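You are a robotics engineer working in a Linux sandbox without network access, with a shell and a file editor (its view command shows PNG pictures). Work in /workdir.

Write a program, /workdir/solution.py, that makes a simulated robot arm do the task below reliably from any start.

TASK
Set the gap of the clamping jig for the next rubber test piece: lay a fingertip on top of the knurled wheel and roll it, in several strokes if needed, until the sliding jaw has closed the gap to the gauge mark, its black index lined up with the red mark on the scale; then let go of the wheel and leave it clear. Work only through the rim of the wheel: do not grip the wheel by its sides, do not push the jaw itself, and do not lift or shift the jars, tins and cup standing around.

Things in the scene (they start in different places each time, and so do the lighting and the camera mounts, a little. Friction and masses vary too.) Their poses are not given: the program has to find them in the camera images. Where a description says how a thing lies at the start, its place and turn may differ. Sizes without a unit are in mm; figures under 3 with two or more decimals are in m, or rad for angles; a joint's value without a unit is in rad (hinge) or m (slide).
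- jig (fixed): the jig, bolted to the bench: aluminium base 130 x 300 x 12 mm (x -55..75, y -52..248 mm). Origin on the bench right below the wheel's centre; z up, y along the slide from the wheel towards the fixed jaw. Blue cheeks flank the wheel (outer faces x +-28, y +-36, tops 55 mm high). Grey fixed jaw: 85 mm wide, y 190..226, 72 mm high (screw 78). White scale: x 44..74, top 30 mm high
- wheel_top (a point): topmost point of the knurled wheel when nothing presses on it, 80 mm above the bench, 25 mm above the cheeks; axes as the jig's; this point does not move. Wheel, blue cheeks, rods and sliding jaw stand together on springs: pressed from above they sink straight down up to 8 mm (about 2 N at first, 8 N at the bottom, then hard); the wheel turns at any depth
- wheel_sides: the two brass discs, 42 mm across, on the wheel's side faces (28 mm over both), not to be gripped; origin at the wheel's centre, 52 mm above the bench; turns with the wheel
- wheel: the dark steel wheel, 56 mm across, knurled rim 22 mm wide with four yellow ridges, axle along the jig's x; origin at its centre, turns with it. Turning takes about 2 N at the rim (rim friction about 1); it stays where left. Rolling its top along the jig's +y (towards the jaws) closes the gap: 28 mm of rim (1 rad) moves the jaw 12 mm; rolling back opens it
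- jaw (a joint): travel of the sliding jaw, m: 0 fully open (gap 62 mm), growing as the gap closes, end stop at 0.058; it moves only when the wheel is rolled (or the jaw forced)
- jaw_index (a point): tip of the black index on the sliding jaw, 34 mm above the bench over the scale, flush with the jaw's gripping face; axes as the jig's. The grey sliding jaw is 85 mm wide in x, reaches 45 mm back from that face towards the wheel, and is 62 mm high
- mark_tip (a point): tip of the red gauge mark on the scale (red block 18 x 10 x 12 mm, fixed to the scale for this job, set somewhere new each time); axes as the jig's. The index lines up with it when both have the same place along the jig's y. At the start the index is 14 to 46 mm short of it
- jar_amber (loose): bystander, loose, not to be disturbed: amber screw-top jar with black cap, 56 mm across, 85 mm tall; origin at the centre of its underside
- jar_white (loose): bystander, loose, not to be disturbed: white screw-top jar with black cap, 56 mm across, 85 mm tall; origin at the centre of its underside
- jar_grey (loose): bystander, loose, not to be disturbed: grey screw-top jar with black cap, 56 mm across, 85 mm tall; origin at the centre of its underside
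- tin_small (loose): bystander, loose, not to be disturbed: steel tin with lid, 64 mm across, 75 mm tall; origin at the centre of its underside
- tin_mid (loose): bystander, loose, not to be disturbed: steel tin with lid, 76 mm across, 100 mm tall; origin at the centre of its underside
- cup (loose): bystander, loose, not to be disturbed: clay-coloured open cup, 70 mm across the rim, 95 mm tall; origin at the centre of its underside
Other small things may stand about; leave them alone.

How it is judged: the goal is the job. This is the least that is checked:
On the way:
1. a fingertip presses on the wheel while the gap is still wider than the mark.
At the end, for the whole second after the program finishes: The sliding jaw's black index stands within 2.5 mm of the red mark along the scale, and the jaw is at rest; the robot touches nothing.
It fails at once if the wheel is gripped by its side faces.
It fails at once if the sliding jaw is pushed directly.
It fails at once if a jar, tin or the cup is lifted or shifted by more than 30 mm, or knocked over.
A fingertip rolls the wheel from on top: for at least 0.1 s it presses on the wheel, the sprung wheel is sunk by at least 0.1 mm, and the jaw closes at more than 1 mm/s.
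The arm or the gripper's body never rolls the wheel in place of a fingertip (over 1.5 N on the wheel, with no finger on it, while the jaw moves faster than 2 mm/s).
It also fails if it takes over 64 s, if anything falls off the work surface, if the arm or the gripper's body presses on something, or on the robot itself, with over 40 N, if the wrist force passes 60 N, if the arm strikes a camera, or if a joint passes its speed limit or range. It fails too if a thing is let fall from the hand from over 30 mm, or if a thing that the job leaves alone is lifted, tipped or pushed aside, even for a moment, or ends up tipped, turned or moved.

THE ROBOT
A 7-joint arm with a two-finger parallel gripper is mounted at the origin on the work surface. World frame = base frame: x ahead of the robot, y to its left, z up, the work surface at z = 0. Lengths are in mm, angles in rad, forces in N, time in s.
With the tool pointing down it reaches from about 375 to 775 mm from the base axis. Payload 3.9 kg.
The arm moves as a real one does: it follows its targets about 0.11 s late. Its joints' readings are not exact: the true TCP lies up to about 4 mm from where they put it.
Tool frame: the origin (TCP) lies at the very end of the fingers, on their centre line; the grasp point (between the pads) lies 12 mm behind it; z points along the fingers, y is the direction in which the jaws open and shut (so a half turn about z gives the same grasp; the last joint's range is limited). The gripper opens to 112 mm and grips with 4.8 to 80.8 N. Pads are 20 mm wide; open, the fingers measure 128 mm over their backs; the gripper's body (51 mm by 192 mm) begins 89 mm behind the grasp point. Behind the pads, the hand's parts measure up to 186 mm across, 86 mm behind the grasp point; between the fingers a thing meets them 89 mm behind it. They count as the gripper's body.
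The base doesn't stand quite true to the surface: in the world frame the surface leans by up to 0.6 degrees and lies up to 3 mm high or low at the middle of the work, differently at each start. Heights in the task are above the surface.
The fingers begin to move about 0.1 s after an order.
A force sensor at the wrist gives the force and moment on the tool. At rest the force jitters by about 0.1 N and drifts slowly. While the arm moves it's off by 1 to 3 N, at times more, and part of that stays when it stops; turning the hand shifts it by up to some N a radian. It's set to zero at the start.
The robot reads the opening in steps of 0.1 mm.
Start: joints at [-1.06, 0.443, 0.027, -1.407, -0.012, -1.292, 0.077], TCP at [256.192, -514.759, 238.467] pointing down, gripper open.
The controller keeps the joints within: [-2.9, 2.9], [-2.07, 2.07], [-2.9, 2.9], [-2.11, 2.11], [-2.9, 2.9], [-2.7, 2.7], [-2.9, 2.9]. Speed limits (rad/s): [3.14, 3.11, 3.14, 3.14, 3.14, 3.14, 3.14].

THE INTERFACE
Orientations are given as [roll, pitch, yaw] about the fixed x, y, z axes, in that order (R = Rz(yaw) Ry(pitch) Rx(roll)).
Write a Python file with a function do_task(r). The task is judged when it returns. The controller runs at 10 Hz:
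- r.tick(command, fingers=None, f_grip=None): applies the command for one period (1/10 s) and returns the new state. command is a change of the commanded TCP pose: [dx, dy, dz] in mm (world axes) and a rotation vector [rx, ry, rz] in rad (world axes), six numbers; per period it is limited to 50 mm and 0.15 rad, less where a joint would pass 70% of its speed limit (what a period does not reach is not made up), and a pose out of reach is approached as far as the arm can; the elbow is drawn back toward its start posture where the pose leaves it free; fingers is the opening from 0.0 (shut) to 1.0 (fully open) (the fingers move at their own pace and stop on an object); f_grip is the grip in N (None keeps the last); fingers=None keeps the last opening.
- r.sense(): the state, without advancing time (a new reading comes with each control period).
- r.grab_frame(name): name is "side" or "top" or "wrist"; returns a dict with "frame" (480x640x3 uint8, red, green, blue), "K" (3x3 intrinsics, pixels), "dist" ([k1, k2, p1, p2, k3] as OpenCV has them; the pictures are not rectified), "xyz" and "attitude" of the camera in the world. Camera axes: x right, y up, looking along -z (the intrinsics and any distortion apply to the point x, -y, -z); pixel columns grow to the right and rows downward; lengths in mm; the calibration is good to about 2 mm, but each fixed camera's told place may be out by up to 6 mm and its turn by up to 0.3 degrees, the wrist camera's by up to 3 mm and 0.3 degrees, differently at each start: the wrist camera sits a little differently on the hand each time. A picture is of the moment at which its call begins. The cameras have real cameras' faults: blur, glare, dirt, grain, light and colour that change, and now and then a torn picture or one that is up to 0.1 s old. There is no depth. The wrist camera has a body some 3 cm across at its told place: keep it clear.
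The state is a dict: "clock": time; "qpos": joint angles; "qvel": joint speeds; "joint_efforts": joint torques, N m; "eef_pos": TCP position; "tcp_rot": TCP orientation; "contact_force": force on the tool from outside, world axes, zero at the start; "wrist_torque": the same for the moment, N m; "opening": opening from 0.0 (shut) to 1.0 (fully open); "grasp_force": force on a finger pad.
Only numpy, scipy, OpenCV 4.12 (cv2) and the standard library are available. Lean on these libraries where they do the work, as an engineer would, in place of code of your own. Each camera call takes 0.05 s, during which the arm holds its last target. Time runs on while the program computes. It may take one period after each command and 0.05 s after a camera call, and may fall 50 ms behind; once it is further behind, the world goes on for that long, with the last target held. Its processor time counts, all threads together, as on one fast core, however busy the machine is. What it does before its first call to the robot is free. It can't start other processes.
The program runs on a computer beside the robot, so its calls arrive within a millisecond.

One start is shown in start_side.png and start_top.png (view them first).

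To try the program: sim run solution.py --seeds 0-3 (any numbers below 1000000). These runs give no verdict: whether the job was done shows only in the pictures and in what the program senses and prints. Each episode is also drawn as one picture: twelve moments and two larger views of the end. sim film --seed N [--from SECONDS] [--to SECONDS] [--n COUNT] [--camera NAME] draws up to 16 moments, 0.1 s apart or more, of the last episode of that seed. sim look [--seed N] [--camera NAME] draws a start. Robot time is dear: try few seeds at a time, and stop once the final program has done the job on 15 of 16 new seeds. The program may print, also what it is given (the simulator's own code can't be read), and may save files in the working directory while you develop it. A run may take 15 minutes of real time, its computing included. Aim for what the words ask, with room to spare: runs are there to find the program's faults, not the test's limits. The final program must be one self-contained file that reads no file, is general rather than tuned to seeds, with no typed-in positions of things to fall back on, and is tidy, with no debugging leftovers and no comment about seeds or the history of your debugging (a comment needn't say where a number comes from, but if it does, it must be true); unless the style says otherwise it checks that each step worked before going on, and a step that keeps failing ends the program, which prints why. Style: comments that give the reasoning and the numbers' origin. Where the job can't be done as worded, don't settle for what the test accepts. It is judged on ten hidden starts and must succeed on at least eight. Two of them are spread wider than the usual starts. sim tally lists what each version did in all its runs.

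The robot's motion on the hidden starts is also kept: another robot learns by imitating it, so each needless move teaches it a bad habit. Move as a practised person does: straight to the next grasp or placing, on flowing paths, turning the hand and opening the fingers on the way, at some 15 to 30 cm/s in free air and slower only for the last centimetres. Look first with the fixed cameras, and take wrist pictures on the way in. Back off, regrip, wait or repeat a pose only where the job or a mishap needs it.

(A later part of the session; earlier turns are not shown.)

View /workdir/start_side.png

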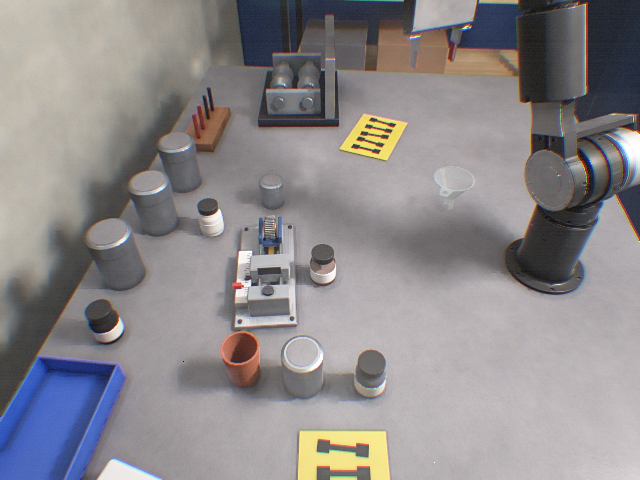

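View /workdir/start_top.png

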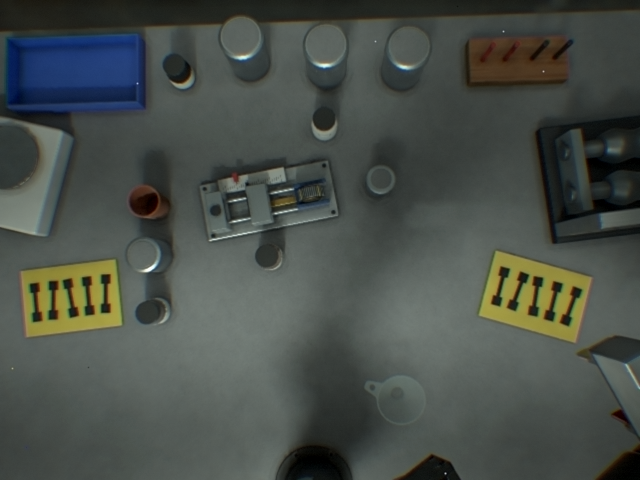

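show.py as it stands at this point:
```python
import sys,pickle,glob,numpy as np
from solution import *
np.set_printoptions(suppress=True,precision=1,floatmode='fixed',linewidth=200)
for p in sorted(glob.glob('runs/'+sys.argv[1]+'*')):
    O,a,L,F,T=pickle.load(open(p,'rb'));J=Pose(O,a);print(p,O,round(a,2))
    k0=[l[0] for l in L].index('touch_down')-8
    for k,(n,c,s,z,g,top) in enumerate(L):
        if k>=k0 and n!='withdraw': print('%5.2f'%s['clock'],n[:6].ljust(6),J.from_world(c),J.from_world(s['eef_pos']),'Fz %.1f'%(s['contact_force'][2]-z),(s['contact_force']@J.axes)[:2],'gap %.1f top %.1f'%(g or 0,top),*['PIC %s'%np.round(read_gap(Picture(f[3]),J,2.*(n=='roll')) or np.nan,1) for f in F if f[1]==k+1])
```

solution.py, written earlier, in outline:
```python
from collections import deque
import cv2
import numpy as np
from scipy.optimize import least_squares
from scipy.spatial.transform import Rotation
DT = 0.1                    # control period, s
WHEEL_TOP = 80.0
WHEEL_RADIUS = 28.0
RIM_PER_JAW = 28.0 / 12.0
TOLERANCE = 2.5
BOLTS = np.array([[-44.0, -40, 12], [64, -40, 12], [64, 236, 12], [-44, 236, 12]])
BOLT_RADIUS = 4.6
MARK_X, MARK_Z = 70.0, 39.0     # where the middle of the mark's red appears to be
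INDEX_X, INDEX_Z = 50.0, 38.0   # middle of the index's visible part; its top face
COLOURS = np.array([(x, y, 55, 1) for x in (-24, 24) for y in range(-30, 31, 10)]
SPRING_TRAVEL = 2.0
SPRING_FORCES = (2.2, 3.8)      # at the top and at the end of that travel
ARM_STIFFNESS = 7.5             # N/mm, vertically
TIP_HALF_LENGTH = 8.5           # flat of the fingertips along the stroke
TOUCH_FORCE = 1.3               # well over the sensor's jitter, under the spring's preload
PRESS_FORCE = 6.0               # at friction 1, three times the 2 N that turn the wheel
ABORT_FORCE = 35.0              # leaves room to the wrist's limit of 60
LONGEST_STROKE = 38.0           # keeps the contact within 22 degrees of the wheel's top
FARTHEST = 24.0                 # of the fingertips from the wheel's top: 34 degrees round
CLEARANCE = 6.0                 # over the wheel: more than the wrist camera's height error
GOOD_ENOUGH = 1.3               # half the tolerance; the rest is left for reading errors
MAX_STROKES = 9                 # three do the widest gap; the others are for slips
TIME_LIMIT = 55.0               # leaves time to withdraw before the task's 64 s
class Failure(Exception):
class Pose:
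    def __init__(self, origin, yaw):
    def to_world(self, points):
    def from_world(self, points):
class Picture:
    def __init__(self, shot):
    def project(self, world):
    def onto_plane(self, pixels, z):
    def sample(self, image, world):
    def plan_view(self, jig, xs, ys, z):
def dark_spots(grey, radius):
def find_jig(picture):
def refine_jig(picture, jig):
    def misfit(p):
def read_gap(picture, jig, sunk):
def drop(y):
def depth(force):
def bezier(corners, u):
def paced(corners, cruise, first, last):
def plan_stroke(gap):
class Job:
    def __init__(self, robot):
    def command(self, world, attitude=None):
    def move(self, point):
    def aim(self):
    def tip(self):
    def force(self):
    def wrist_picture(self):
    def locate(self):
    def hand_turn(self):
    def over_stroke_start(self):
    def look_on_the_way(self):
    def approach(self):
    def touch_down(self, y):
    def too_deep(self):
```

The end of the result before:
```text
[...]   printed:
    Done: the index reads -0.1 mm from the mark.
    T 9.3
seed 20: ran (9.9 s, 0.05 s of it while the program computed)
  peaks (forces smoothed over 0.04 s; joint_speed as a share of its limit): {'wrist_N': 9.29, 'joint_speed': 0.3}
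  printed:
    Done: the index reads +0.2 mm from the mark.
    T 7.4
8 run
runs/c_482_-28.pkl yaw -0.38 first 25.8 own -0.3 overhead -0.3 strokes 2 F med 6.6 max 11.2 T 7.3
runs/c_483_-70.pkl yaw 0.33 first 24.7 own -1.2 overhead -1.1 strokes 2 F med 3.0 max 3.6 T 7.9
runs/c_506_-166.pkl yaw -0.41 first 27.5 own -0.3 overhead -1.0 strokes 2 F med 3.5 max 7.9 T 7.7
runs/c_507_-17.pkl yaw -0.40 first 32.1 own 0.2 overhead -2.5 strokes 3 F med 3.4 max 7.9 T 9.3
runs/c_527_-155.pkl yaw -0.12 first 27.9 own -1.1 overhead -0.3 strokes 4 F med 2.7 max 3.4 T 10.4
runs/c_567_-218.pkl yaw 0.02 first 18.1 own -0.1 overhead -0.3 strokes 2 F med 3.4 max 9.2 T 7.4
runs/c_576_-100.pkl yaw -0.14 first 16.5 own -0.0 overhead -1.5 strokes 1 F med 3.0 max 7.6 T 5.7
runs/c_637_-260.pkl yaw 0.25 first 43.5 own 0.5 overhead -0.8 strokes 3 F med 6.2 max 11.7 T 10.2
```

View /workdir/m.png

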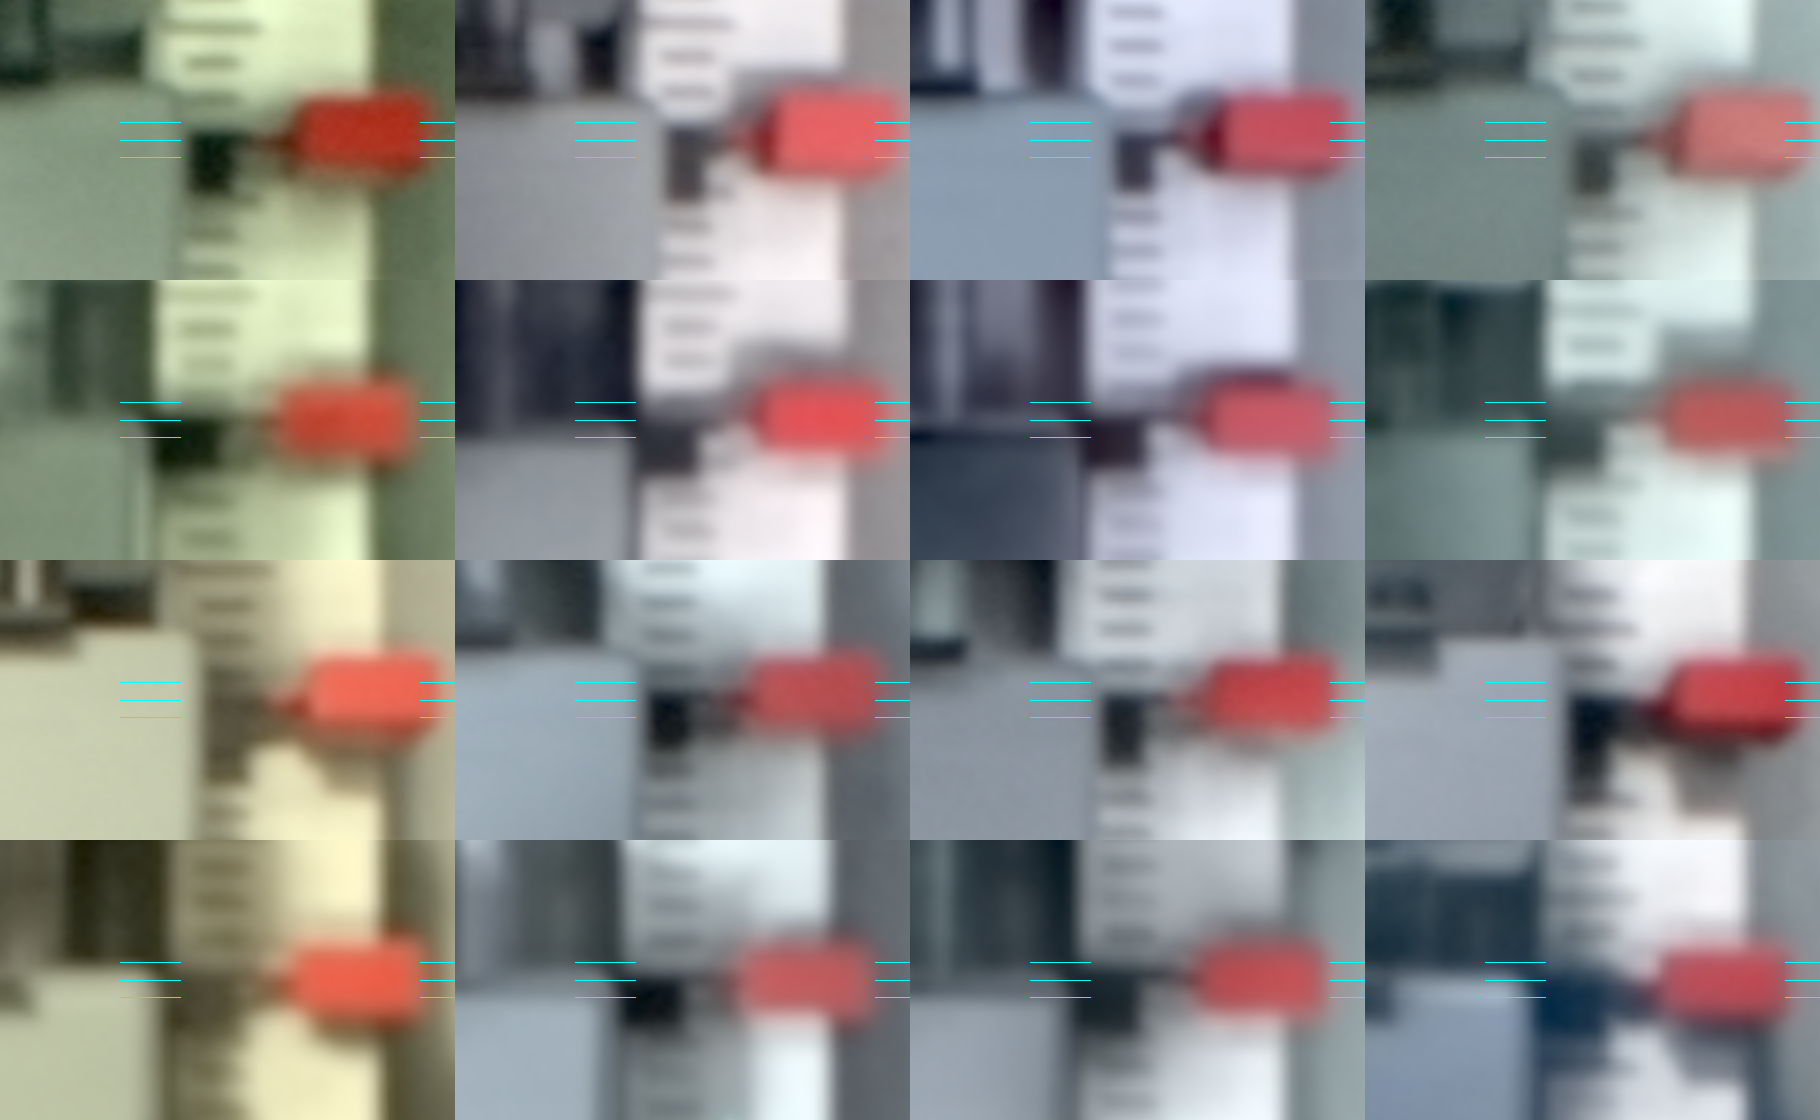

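```bash
cd /workdir; cat > jaw.py <<'E'
import sys,pickle,glob,numpy as np
from solution import *
I=[]
for p in sorted(glob.glob('runs/[bc]_*')+glob.glob('runs/a_5*')):
    O,a,L,F,T=pickle.load(open(p,'rb'));J=Pose(O,a)
    P=Picture(F[-1][3]);ys=np.arange(205,130,-.25);v=P.plan_view(J,np.arange(62,76.),ys,39).mean(1);y=ys[cv2.blur(v[:,:1]-v[:,1:2],(1,40)).argmax()]-read_gap(P,J,0)
    v=P.plan_view(J,np.arange(-50,70,1/4),y+np.arange(20,-60,-1/4),62);v=((v-v.min())/np.ptp(v))**.7*255;v=v.astype(np.uint8)
    for d in(0,45): cv2.line(v,(0,80+4*d),(40,80+4*d),(0,255,255))
    I.append(v)
while len(I)%4:I.append(I[0]*0)
cv2.imwrite('m.png',np.vstack([np.hstack(I[k:k+4]) for k in range(0,len(I),4)])[...,::-1])
E
python3 jaw.py; python3 show.py c_527 | cut -c1-120;  python3 show.py c_507 | grep -v swing| cut -c1-120
```

View /workdir/m.png

```text
runs/c_527_-155.pkl [ 527.6 -155.2    0.2] -0.12
 2.12 approa [-18.7 -46.1 151.3] [-27.9 -65.4 171.0] Fz 1.3 [-0.9 -4.7] gap 0.0 top 80.0
 2.22 approa [-10.8 -32.9 134.3] [-18.3 -50.0 156.9] Fz -0.5 [ 1.7 -3.2] gap 0.0 top 80.0
 2.32 approa [ -5.9 -24.9 118.5] [-10.2 -36.3 140.6] Fz 0.0 [ 1.1 -4.2] gap 0.0 top 80.0 PIC 28.2
 2.47 approa [ -2.7 -19.9 107.4] [ -4.2 -23.5 121.4] Fz 0.5 [-0.2 -4.1] gap 27.9 top 80.0
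 2.57 approa [ -1.2 -17.4  99.2] [ -1.8 -20.9 111.2] Fz 0.9 [ 1.3 -5.0] gap 27.9 top 80.0 PIC 28.2
 2.72 approa [ -0.7 -16.3  93.3] [ -1.1 -17.9  99.6] Fz 0.8 [-0.0 -4.5] gap 27.8 top 80.0
 2.82 approa [ -0.5 -15.8  89.1] [ -0.1 -17.5  94.8] Fz 0.2 [ 0.1 -4.6] gap 27.8 top 80.0 PIC 28.1
 2.97 approa [ -0.3 -15.8  85.6] [ -0.2 -17.2  89.4] Fz 0.3 [ 0.0 -4.6] gap 28.1 top 80.0
 3.07 touch_ [ -0.1 -15.9  83.0] [ -0.1 -16.6  86.5] Fz -0.3 [ 0.3 -4.2] gap 28.1 top 80.0
 3.17 touch_ [ -0.0 -15.9  81.4] [ -0.8 -16.5  83.4] Fz -0.2 [ 0.0 -4.0] gap 28.1 top 80.0
 3.27 touch_ [ -0.0 -15.9  80.2] [ -1.7 -16.2  81.1] Fz -0.6 [ 0.2 -4.5] gap 28.1 top 80.0
 3.37 touch_ [ -0.0 -15.9  79.0] [ -2.6 -16.0  79.4] Fz -0.4 [-0.4 -4.7] gap 28.1 top 80.0
 3.47 touch_ [ -0.0 -15.9  77.8] [ -1.7 -16.0  78.7] Fz -0.1 [ 0.1 -4.7] gap 28.1 top 80.0
 3.57 touch_ [ -0.0 -15.9  76.6] [ -1.4 -16.1  77.9] Fz 2.8 [-1.8 -3.9] gap 28.1 top 80.0
 3.67 roll   [  0.0 -11.9  77.9] [ -1.3 -15.9  77.3] Fz 2.8 [-2.1 -6.6] gap 28.1 top 79.6
 3.77 roll   [ 0.0 -7.9 78.1] [ -1.1 -13.4  77.7] Fz 3.0 [-2.2 -6.5] gap 28.1 top 79.6
 3.87 roll   [-0.0 -3.9 77.9] [-0.6 -8.7 77.7] Fz 3.4 [-1.8 -6.9] gap 28.1 top 79.6
 3.97 roll   [-0.0  0.1 77.5] [-0.4 -4.1 77.6] Fz 2.7 [-2.2 -6.8] gap 28.1 top 79.6
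 4.07 roll   [ 0.0  4.1 77.1] [-0.1 -0.1 77.5] Fz 2.3 [-2.0 -6.7] gap 28.1 top 79.6
 4.17 roll   [-0.0  8.1 76.8] [ 0.1  3.9 77.5] Fz 3.0 [-2.3 -6.6] gap 28.1 top 79.6
 4.27 roll   [-0.0 12.1 76.4] [ 0.4  7.9 77.5] Fz 3.4 [-2.2 -6.5] gap 28.1 top 79.6
 4.37 roll   [ 0.0 16.1 75.7] [ 1.0 12.0 77.4] Fz 3.0 [-1.0 -5.8] gap 28.1 top 79.6
 4.47 roll   [-0.0 20.1 74.3] [ 1.9 16.2 77.4] Fz 1.0 [-0.2 -5.7] gap 28.1 top 79.6
 4.57 lift   [ 0.0 20.4 78.3] [ 2.1 20.3 77.1] Fz 0.1 [ 0.2 -4.5] gap 28.1 top 79.6
 4.67 lift   [ 0.0 20.4 82.3] [ 1.0 21.3 77.5] Fz -0.2 [ 0.0 -4.5] gap 28.1 top 79.6
 4.77 lift   [ 0.0 20.4 86.3] [-0.4 20.8 79.3] Fz -0.4 [ 0.2 -4.6] gap 28.1 top 79.6 PIC 16.6
 4.92 swing_ [-0.0 11.0 87.0] [-0.1 19.5 84.4] Fz 0.3 [ 0.6 -3.6] gap 16.6 top 79.6
 5.02 swing_ [ 0.0  1.2 86.4] [ 0.8 14.5 86.3] Fz 0.0 [ 0.6 -3.5] gap 16.6 top 79.6
 5.12 swing_ [ 0.0 -5.5 85.2] [ 1.3  4.1 88.2] Fz 0.3 [ 0.1 -5.1] gap 16.6 top 79.6
 5.22 swing_ [-0.0 -9.2 82.6] [ 1.3 -4.6 89.0] Fz 1.3 [ 0.1 -5.4] gap 16.6 top 79.6
 5.32 touch_ [-0.0 -9.2 81.4] [-0.4 -8.9 86.5] Fz -0.1 [ 0.2 -4.6] gap 16.6 top 79.6
 5.42 touch_ [-0.0 -9.2 80.2] [ -0.9 -10.7  83.6] Fz 0.4 [ 0.2 -4.2] gap 16.6 top 79.6
 5.52 touch_ [-0.0 -9.2 79.0] [ -1.2 -12.3  81.5] Fz -0.2 [ 0.3 -4.5] gap 16.6 top 79.6
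 5.62 touch_ [-0.0 -9.2 77.8] [ -0.7 -12.2  80.0] Fz -0.0 [ 0.2 -4.8] gap 16.6 top 79.6
 5.72 touch_ [-0.0 -9.2 76.6] [ -0.3 -11.3  78.7] Fz 2.9 [-0.9 -5.8] gap 16.6 top 79.6
 5.82 roll   [-0.0 -5.2 78.5] [ -0.3 -10.7  78.0] Fz 1.9 [-0.6 -6.9] gap 16.6 top 79.4
 5.92 roll   [ 0.0 -1.2 78.1] [-0.1 -6.9 78.1] Fz 2.6 [-1.1 -7.1] gap 16.6 top 79.4
 6.02 roll   [-0.0  2.8 77.7] [ 0.3 -2.0 78.1] Fz 2.9 [-1.3 -6.1] gap 16.6 top 79.4
 6.12 roll   [-0.0  6.8 77.2] [ 0.9  2.5 78.2] Fz 2.8 [-2.0 -6.5] gap 16.6 top 79.4
 6.22 roll   [ 0.0 10.8 76.7] [ 2.0  6.6 78.2] Fz 2.3 [-1.4 -6.6] gap 16.6 top 79.4
 6.32 roll   [ 0.0 14.8 76.0] [ 2.1 10.6 77.7] Fz 2.5 [-0.2 -6.2] gap 16.6 top 79.4
 6.42 lift   [ 0.0 14.7 80.0] [ 1.9 14.5 77.3] Fz 2.4 [ 0.9 -6.0] gap 16.6 top 79.4
 6.52 lift   [ 0.0 14.7 84.0] [ 1.1 15.6 77.8] Fz -0.1 [ 1.3 -4.8] gap 16.6 top 79.4
 6.62 lift   [ 0.0 14.7 88.0] [-2.5 15.5 80.6] Fz -0.4 [-0.4 -4.1] gap 16.6 top 79.4 PIC 7.3
 6.77 swing_ [ 0.0  5.0 87.0] [-0.6 14.3 86.9] Fz 0.1 [-0.3 -4.4] gap 7.3 top 79.4
 6.87 swing_ [ 0.0 -2.6 85.5] [ 0.8  9.1 88.3] Fz -0.6 [ 0.1 -4.1] gap 7.3 top 79.4
 6.97 swing_ [ 0.0 -6.6 82.4] [ 1.1  0.1 89.3] Fz -0.2 [ 0.8 -5.3] gap 7.3 top 79.4
 7.07 touch_ [ 0.0 -6.6 81.2] [-0.6 -5.4 86.6] Fz -0.1 [-0.9 -4.9] gap 7.3 top 79.4
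 7.17 touch_ [ 0.0 -6.6 80.0] [-0.4 -6.6 83.7] Fz 0.1 [ 0.0 -4.7] gap 7.3 top 79.4
 7.27 touch_ [ 0.0 -6.6 78.8] [-0.2 -7.5 81.6] Fz -0.1 [-0.3 -4.5] gap 7.3 top 79.4
 7.37 touch_ [ 0.0 -6.6 77.6] [-0.1 -8.7 80.1] Fz -0.0 [ 0.1 -4.6] gap 7.3 top 79.4
 7.47 touch_ [ 0.0 -6.6 76.4] [ 0.1 -9.6 78.8] Fz 1.7 [-0.1 -4.3] gap 7.3 top 79.4
 7.57 roll   [-0.0 -2.6 78.5] [ 0.0 -9.2 78.1] Fz 1.9 [-0.6 -6.8] gap 7.3 top 79.4
 7.67 roll   [-0.0  1.4 78.0] [ 0.4 -5.4 78.2] Fz 2.4 [-1.2 -6.7] gap 7.3 top 79.4 PIC 5.4
 7.82 roll   [ 0.0  5.1 77.5] [ 1.3  1.1 78.2] Fz 2.0 [-1.2 -6.6] gap 7.3 top 79.4
 7.92 roll   [-0.0  7.9 77.0] [ 1.3  4.4 77.8] Fz 2.5 [-0.3 -6.1] gap 7.3 top 79.4 PIC 1.7
 8.07 lift   [ 0.0  9.4 81.0] [ 1.2  8.1 77.2] Fz 3.4 [ 0.7 -6.5] gap 7.3 top 79.4
 8.17 lift   [ 0.0  9.4 85.0] [ 0.7  9.3 78.8] Fz 0.9 [ 2.0 -5.7] gap 7.3 top 79.4
 8.27 lift   [ 0.0  9.4 89.0] [-2.4 10.2 82.2] Fz -0.2 [-0.4 -4.4] gap 7.3 top 79.4 PIC -3.5 PIC -3.6
 8.47 swing_ [ 0.0  4.1 86.0] [-0.6  9.3 88.5] Fz -0.3 [-0.3 -4.2] gap -3.5 top 79.4
 8.57 swing_ [-0.0  2.1 82.4] [-0.5  7.9 88.8] Fz 0.1 [-0.2 -4.4] gap -3.5 top 79.4
 8.67 touch_ [-0.0  2.1 81.2] [ 0.5  4.9 87.2] Fz -0.8 [-0.3 -4.9] gap -3.5 top 79.4
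 8.77 touch_ [-0.0  2.1 80.0] [ 0.9  3.5 84.6] Fz -0.1 [-0.2 -4.2] gap -3.5 top 79.4
 8.87 touch_ [-0.0  2.1 78.8] [ 1.1  2.9 82.5] Fz -0.0 [ 0.2 -4.2] gap -3.5 top 79.4
 8.97 touch_ [-0.0  2.1 77.6] [ 1.3  2.2 80.7] Fz -0.2 [-0.1 -4.6] gap -3.5 top 79.4
 9.07 touch_ [-0.0  2.1 76.4] [ 1.6  1.5 79.3] Fz -0.1 [ 0.6 -5.0] gap -3.5 top 79.4
 9.17 touch_ [-0.0  2.1 75.2] [ 1.8  1.2 78.2] Fz 3.1 [-1.0 -2.7] gap -3.5 top 79.4
 9.27 roll   [ 0.0 -0.7 77.5] [ 1.6  0.8 77.3] Fz 2.8 [ 1.0 -2.4] gap -3.5 top 78.8 PIC -0.7
 9.42 lift   [-0.0  0.1 81.5] [ 1.4  0.1 77.4] Fz 3.2 [ 2.5 -2.7] gap -3.5 top 78.8
 9.52 lift   [-0.0  0.1 85.5] [-1.3 -0.5 77.7] Fz 1.5 [ 1.9 -4.3] gap -3.5 top 78.8
 9.62 lift   [-0.0  0.1 89.5] [-3.4 -0.9 81.2] Fz -0.4 [-0.8 -5.1] gap -3.5 top 78.8 PIC -0.1 PIC -1.1
runs/c_507_-17.pkl [508.0 -17.8  -1.4] -0.4
 2.15 approa [  5.3 -49.7 150.0] [  5.1 -75.8 170.6] Fz -0.3 [-1.7 -0.1] gap 0.0 top 80.0
 2.25 approa [  6.9 -31.4 132.7] [  7.4 -52.8 155.6] Fz 0.9 [-1.3 -1.1] gap 0.0 top 80.0
 2.35 approa [  7.8 -21.5 118.2] [  8.8 -34.0 138.9] Fz 0.2 [-1.4 -1.1] gap 0.0 top 80.0 PIC 32.2
 2.50 approa [  4.8 -18.0 106.6] [  8.0 -19.4 120.6] Fz -0.1 [-0.7 -2.2] gap 32.1 top 80.0
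 2.60 approa [  2.9 -16.6  98.1] [  6.1 -18.1 110.1] Fz -1.0 [-0.6 -2.2] gap 32.1 top 80.0 PIC 33.7
 2.75 approa [  1.8 -14.6  92.4] [  3.0 -17.0  98.8] Fz -0.3 [-0.6 -1.4] gap 33.8 top 80.0
 2.85 approa [  1.1 -13.7  88.4] [  2.8 -15.4  94.0] Fz -0.2 [-0.7 -1.9] gap 33.8 top 80.0 PIC 33.8
 3.00 approa [  0.6 -13.2  85.5] [  1.9 -14.9  88.8] Fz 0.2 [-1.0 -2.1] gap 33.8 top 80.0
 3.10 touch_ [  0.3 -12.9  83.2] [  1.4 -13.8  86.5] Fz 0.4 [-0.5 -1.8] gap 33.8 top 80.0
 3.20 touch_ [  0.1 -12.7  81.8] [  0.8 -13.6  84.1] Fz 0.1 [-1.1 -1.6] gap 33.8 top 80.0
 3.30 touch_ [  0.0 -12.7  80.6] [ -0.2 -13.5  82.1] Fz -0.4 [-1.3 -1.5] gap 33.8 top 80.0
 3.40 touch_ [  0.0 -12.6  79.4] [ -1.2 -13.7  80.4] Fz -0.0 [-0.8 -1.9] gap 33.8 top 80.0
 3.50 touch_ [  0.0 -12.6  78.2] [ -1.4 -13.7  79.0] Fz 3.3 [ 0.5 -1.7] gap 33.8 top 80.0
 3.60 roll   [-0.0 -8.6 78.7] [ -1.2 -13.5  78.4] Fz 3.5 [-1.6 -4.6] gap 33.8 top 80.1
 3.70 roll   [-0.0 -4.6 78.4] [ -0.9 -10.0  78.4] Fz 3.1 [-4.1 -3.8] gap 33.8 top 80.1
 3.80 roll   [-0.0 -0.6 78.0] [ 0.0 -4.9 78.5] Fz 3.2 [-3.9 -3.2] gap 33.8 top 80.1
 3.90 roll   [ 0.0  3.4 77.7] [ 0.2 -0.6 78.4] Fz 3.3 [-3.5 -3.7] gap 33.8 top 80.1
 4.00 roll   [ 0.0  7.4 77.3] [ 0.2  3.3 78.2] Fz 6.3 [-5.0 -4.2] gap 33.8 top 80.1
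 4.10 roll   [-0.0 11.4 77.3] [ 0.2  7.1 78.2] Fz 7.9 [-4.7 -4.8] gap 33.8 top 80.1
 4.20 roll   [-0.0 15.4 77.2] [ 0.2 11.3 78.1] Fz 5.6 [-4.9 -3.4] gap 33.8 top 80.1
 4.30 lift   [-0.0 15.4 81.2] [ 0.3 15.1 78.3] Fz 1.8 [-2.6 -2.6] gap 33.8 top 80.1
 4.40 lift   [-0.0 15.4 85.2] [ 0.3 15.9 80.0] Fz 0.0 [-1.2 -1.7] gap 33.8 top 80.1
 4.50 lift   [-0.0 15.4 89.2] [-0.7 15.5 82.0] Fz -0.4 [-1.1 -1.4] gap 33.8 top 80.1 PIC 20.9
 5.05 touch_ [  0.0 -11.7  81.8] [  0.8 -11.0  85.5] Fz -0.3 [-0.9 -1.9] gap 20.9 top 80.1
 5.15 touch_ [  0.0 -11.7  80.6] [  1.9 -13.0  85.4] Fz 0.2 [-1.0 -1.9] gap 20.9 top 80.1
 5.25 touch_ [  0.0 -11.7  79.4] [  2.5 -14.3  84.5] Fz 0.9 [-0.9 -1.8] gap 20.9 top 80.1
 5.35 touch_ [  0.0 -11.7  78.2] [  1.7 -13.9  82.2] Fz 0.4 [-0.9 -1.9] gap 20.9 top 80.1
 5.45 touch_ [  0.0 -11.7  77.0] [  1.0 -13.2  79.9] Fz 4.0 [-0.8 -3.0] gap 20.9 top 80.1
 5.55 roll   [ 0.0 -7.7 79.5] [  0.6 -13.0  78.5] Fz 2.9 [ 1.9 -4.1] gap 20.9 top 80.9
 5.65 roll   [ 0.0 -3.7 79.2] [ 0.0 -9.5 78.8] Fz 2.8 [ 0.1 -4.5] gap 20.9 top 80.9
 5.75 roll   [ 0.0  0.3 78.8] [ 0.0 -4.4 79.3] Fz 2.7 [ 0.8 -4.3] gap 20.9 top 80.9
 5.85 roll   [ 0.0  4.3 78.5] [ 0.0  0.0 79.1] Fz 3.7 [-0.2 -3.8] gap 20.9 top 80.9
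 5.95 roll   [ 0.0  8.3 78.2] [ 0.0  4.1 78.8] Fz 3.6 [ 0.1 -4.2] gap 20.9 top 80.9
 6.05 roll   [ 0.0 12.3 78.0] [ 0.0  8.2 78.6] Fz 2.9 [ 0.1 -4.3] gap 20.9 top 80.9
 6.15 roll   [ 0.0 16.3 77.2] [ 0.0 12.2 78.4] Fz 2.9 [-0.2 -3.8] gap 20.9 top 80.9
 6.25 lift   [-0.0 16.3 81.2] [-0.1 15.8 78.4] Fz 1.9 [ 0.3 -2.9] gap 20.9 top 80.9
 6.35 lift   [-0.0 16.3 85.2] [-1.0 16.5 79.7] Fz 0.3 [-0.9 -1.9] gap 20.9 top 80.9
 6.45 lift   [-0.0 16.3 89.2] [-2.0 15.9 81.6] Fz -0.3 [-0.8 -1.8] gap 20.9 top 80.9 PIC 9.2
 7.00 touch_ [ 0.0 -8.7 82.7] [ 0.6 -8.0 86.1] Fz -0.4 [-0.5 -2.3] gap 9.2 top 80.9
 7.10 touch_ [ 0.0 -8.7 81.5] [ 1.2 -8.8 85.8] Fz 0.1 [-1.2 -1.6] gap 9.2 top 80.9
 7.20 touch_ [ 0.0 -8.7 80.3] [ 2.0 -9.6 85.4] Fz 0.1 [-1.3 -1.7] gap 9.2 top 80.9
 7.30 touch_ [ 0.0 -8.7 79.1] [  2.0 -10.9  83.4] Fz -0.4 [-0.9 -2.4] gap 9.2 top 80.9
 7.40 touch_ [ 0.0 -8.7 77.9] [  1.5 -10.9  81.1] Fz 0.1 [-0.8 -2.2] gap 9.2 top 80.9
 7.50 touch_ [ 0.0 -8.7 76.7] [  1.3 -10.7  79.3] Fz 3.6 [-0.7 -3.8] gap 9.2 top 80.9
 7.60 roll   [ 0.0 -4.7 78.7] [  1.1 -10.0  78.2] Fz 3.6 [ 2.7 -4.2] gap 9.2 top 80.0
 7.70 roll   [ 0.0 -0.7 78.5] [ 0.3 -6.8 78.3] Fz 3.3 [ 1.4 -4.3] gap 9.2 top 80.0
 7.80 roll   [ 0.0  3.3 78.1] [ 0.1 -1.5 78.3] Fz 3.1 [ 1.4 -4.4] gap 9.2 top 80.0 PIC 6.0
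 7.95 roll   [ 0.0  7.2 77.8] [ 0.1  3.8 78.3] Fz 4.2 [ 1.5 -4.4] gap 9.2 top 80.0
 8.05 roll   [-0.0 10.3 77.6] [ 0.2  6.8 78.2] Fz 5.2 [ 1.2 -4.4] gap 9.2 top 80.0
 8.15 roll   [-0.0 12.7 77.6] [ 0.2  9.9 78.2] Fz 5.7 [ 1.1 -3.9] gap 9.2 top 80.0 PIC 1.2
 8.30 lift   [-0.0 14.5 81.6] [-0.2 12.9 78.4] Fz 3.3 [ 1.2 -3.5] gap 9.2 top 80.0
 8.40 lift   [-0.0 14.5 85.6] [-1.3 13.8 79.7] Fz 1.8 [ 0.3 -2.5] gap 9.2 top 80.0
 8.50 lift   [-0.0 14.5 89.6] [-2.6 14.1 81.7] Fz -0.7 [-0.9 -1.8] gap 9.2 top 80.0 PIC 0.1 PIC 0.2
```

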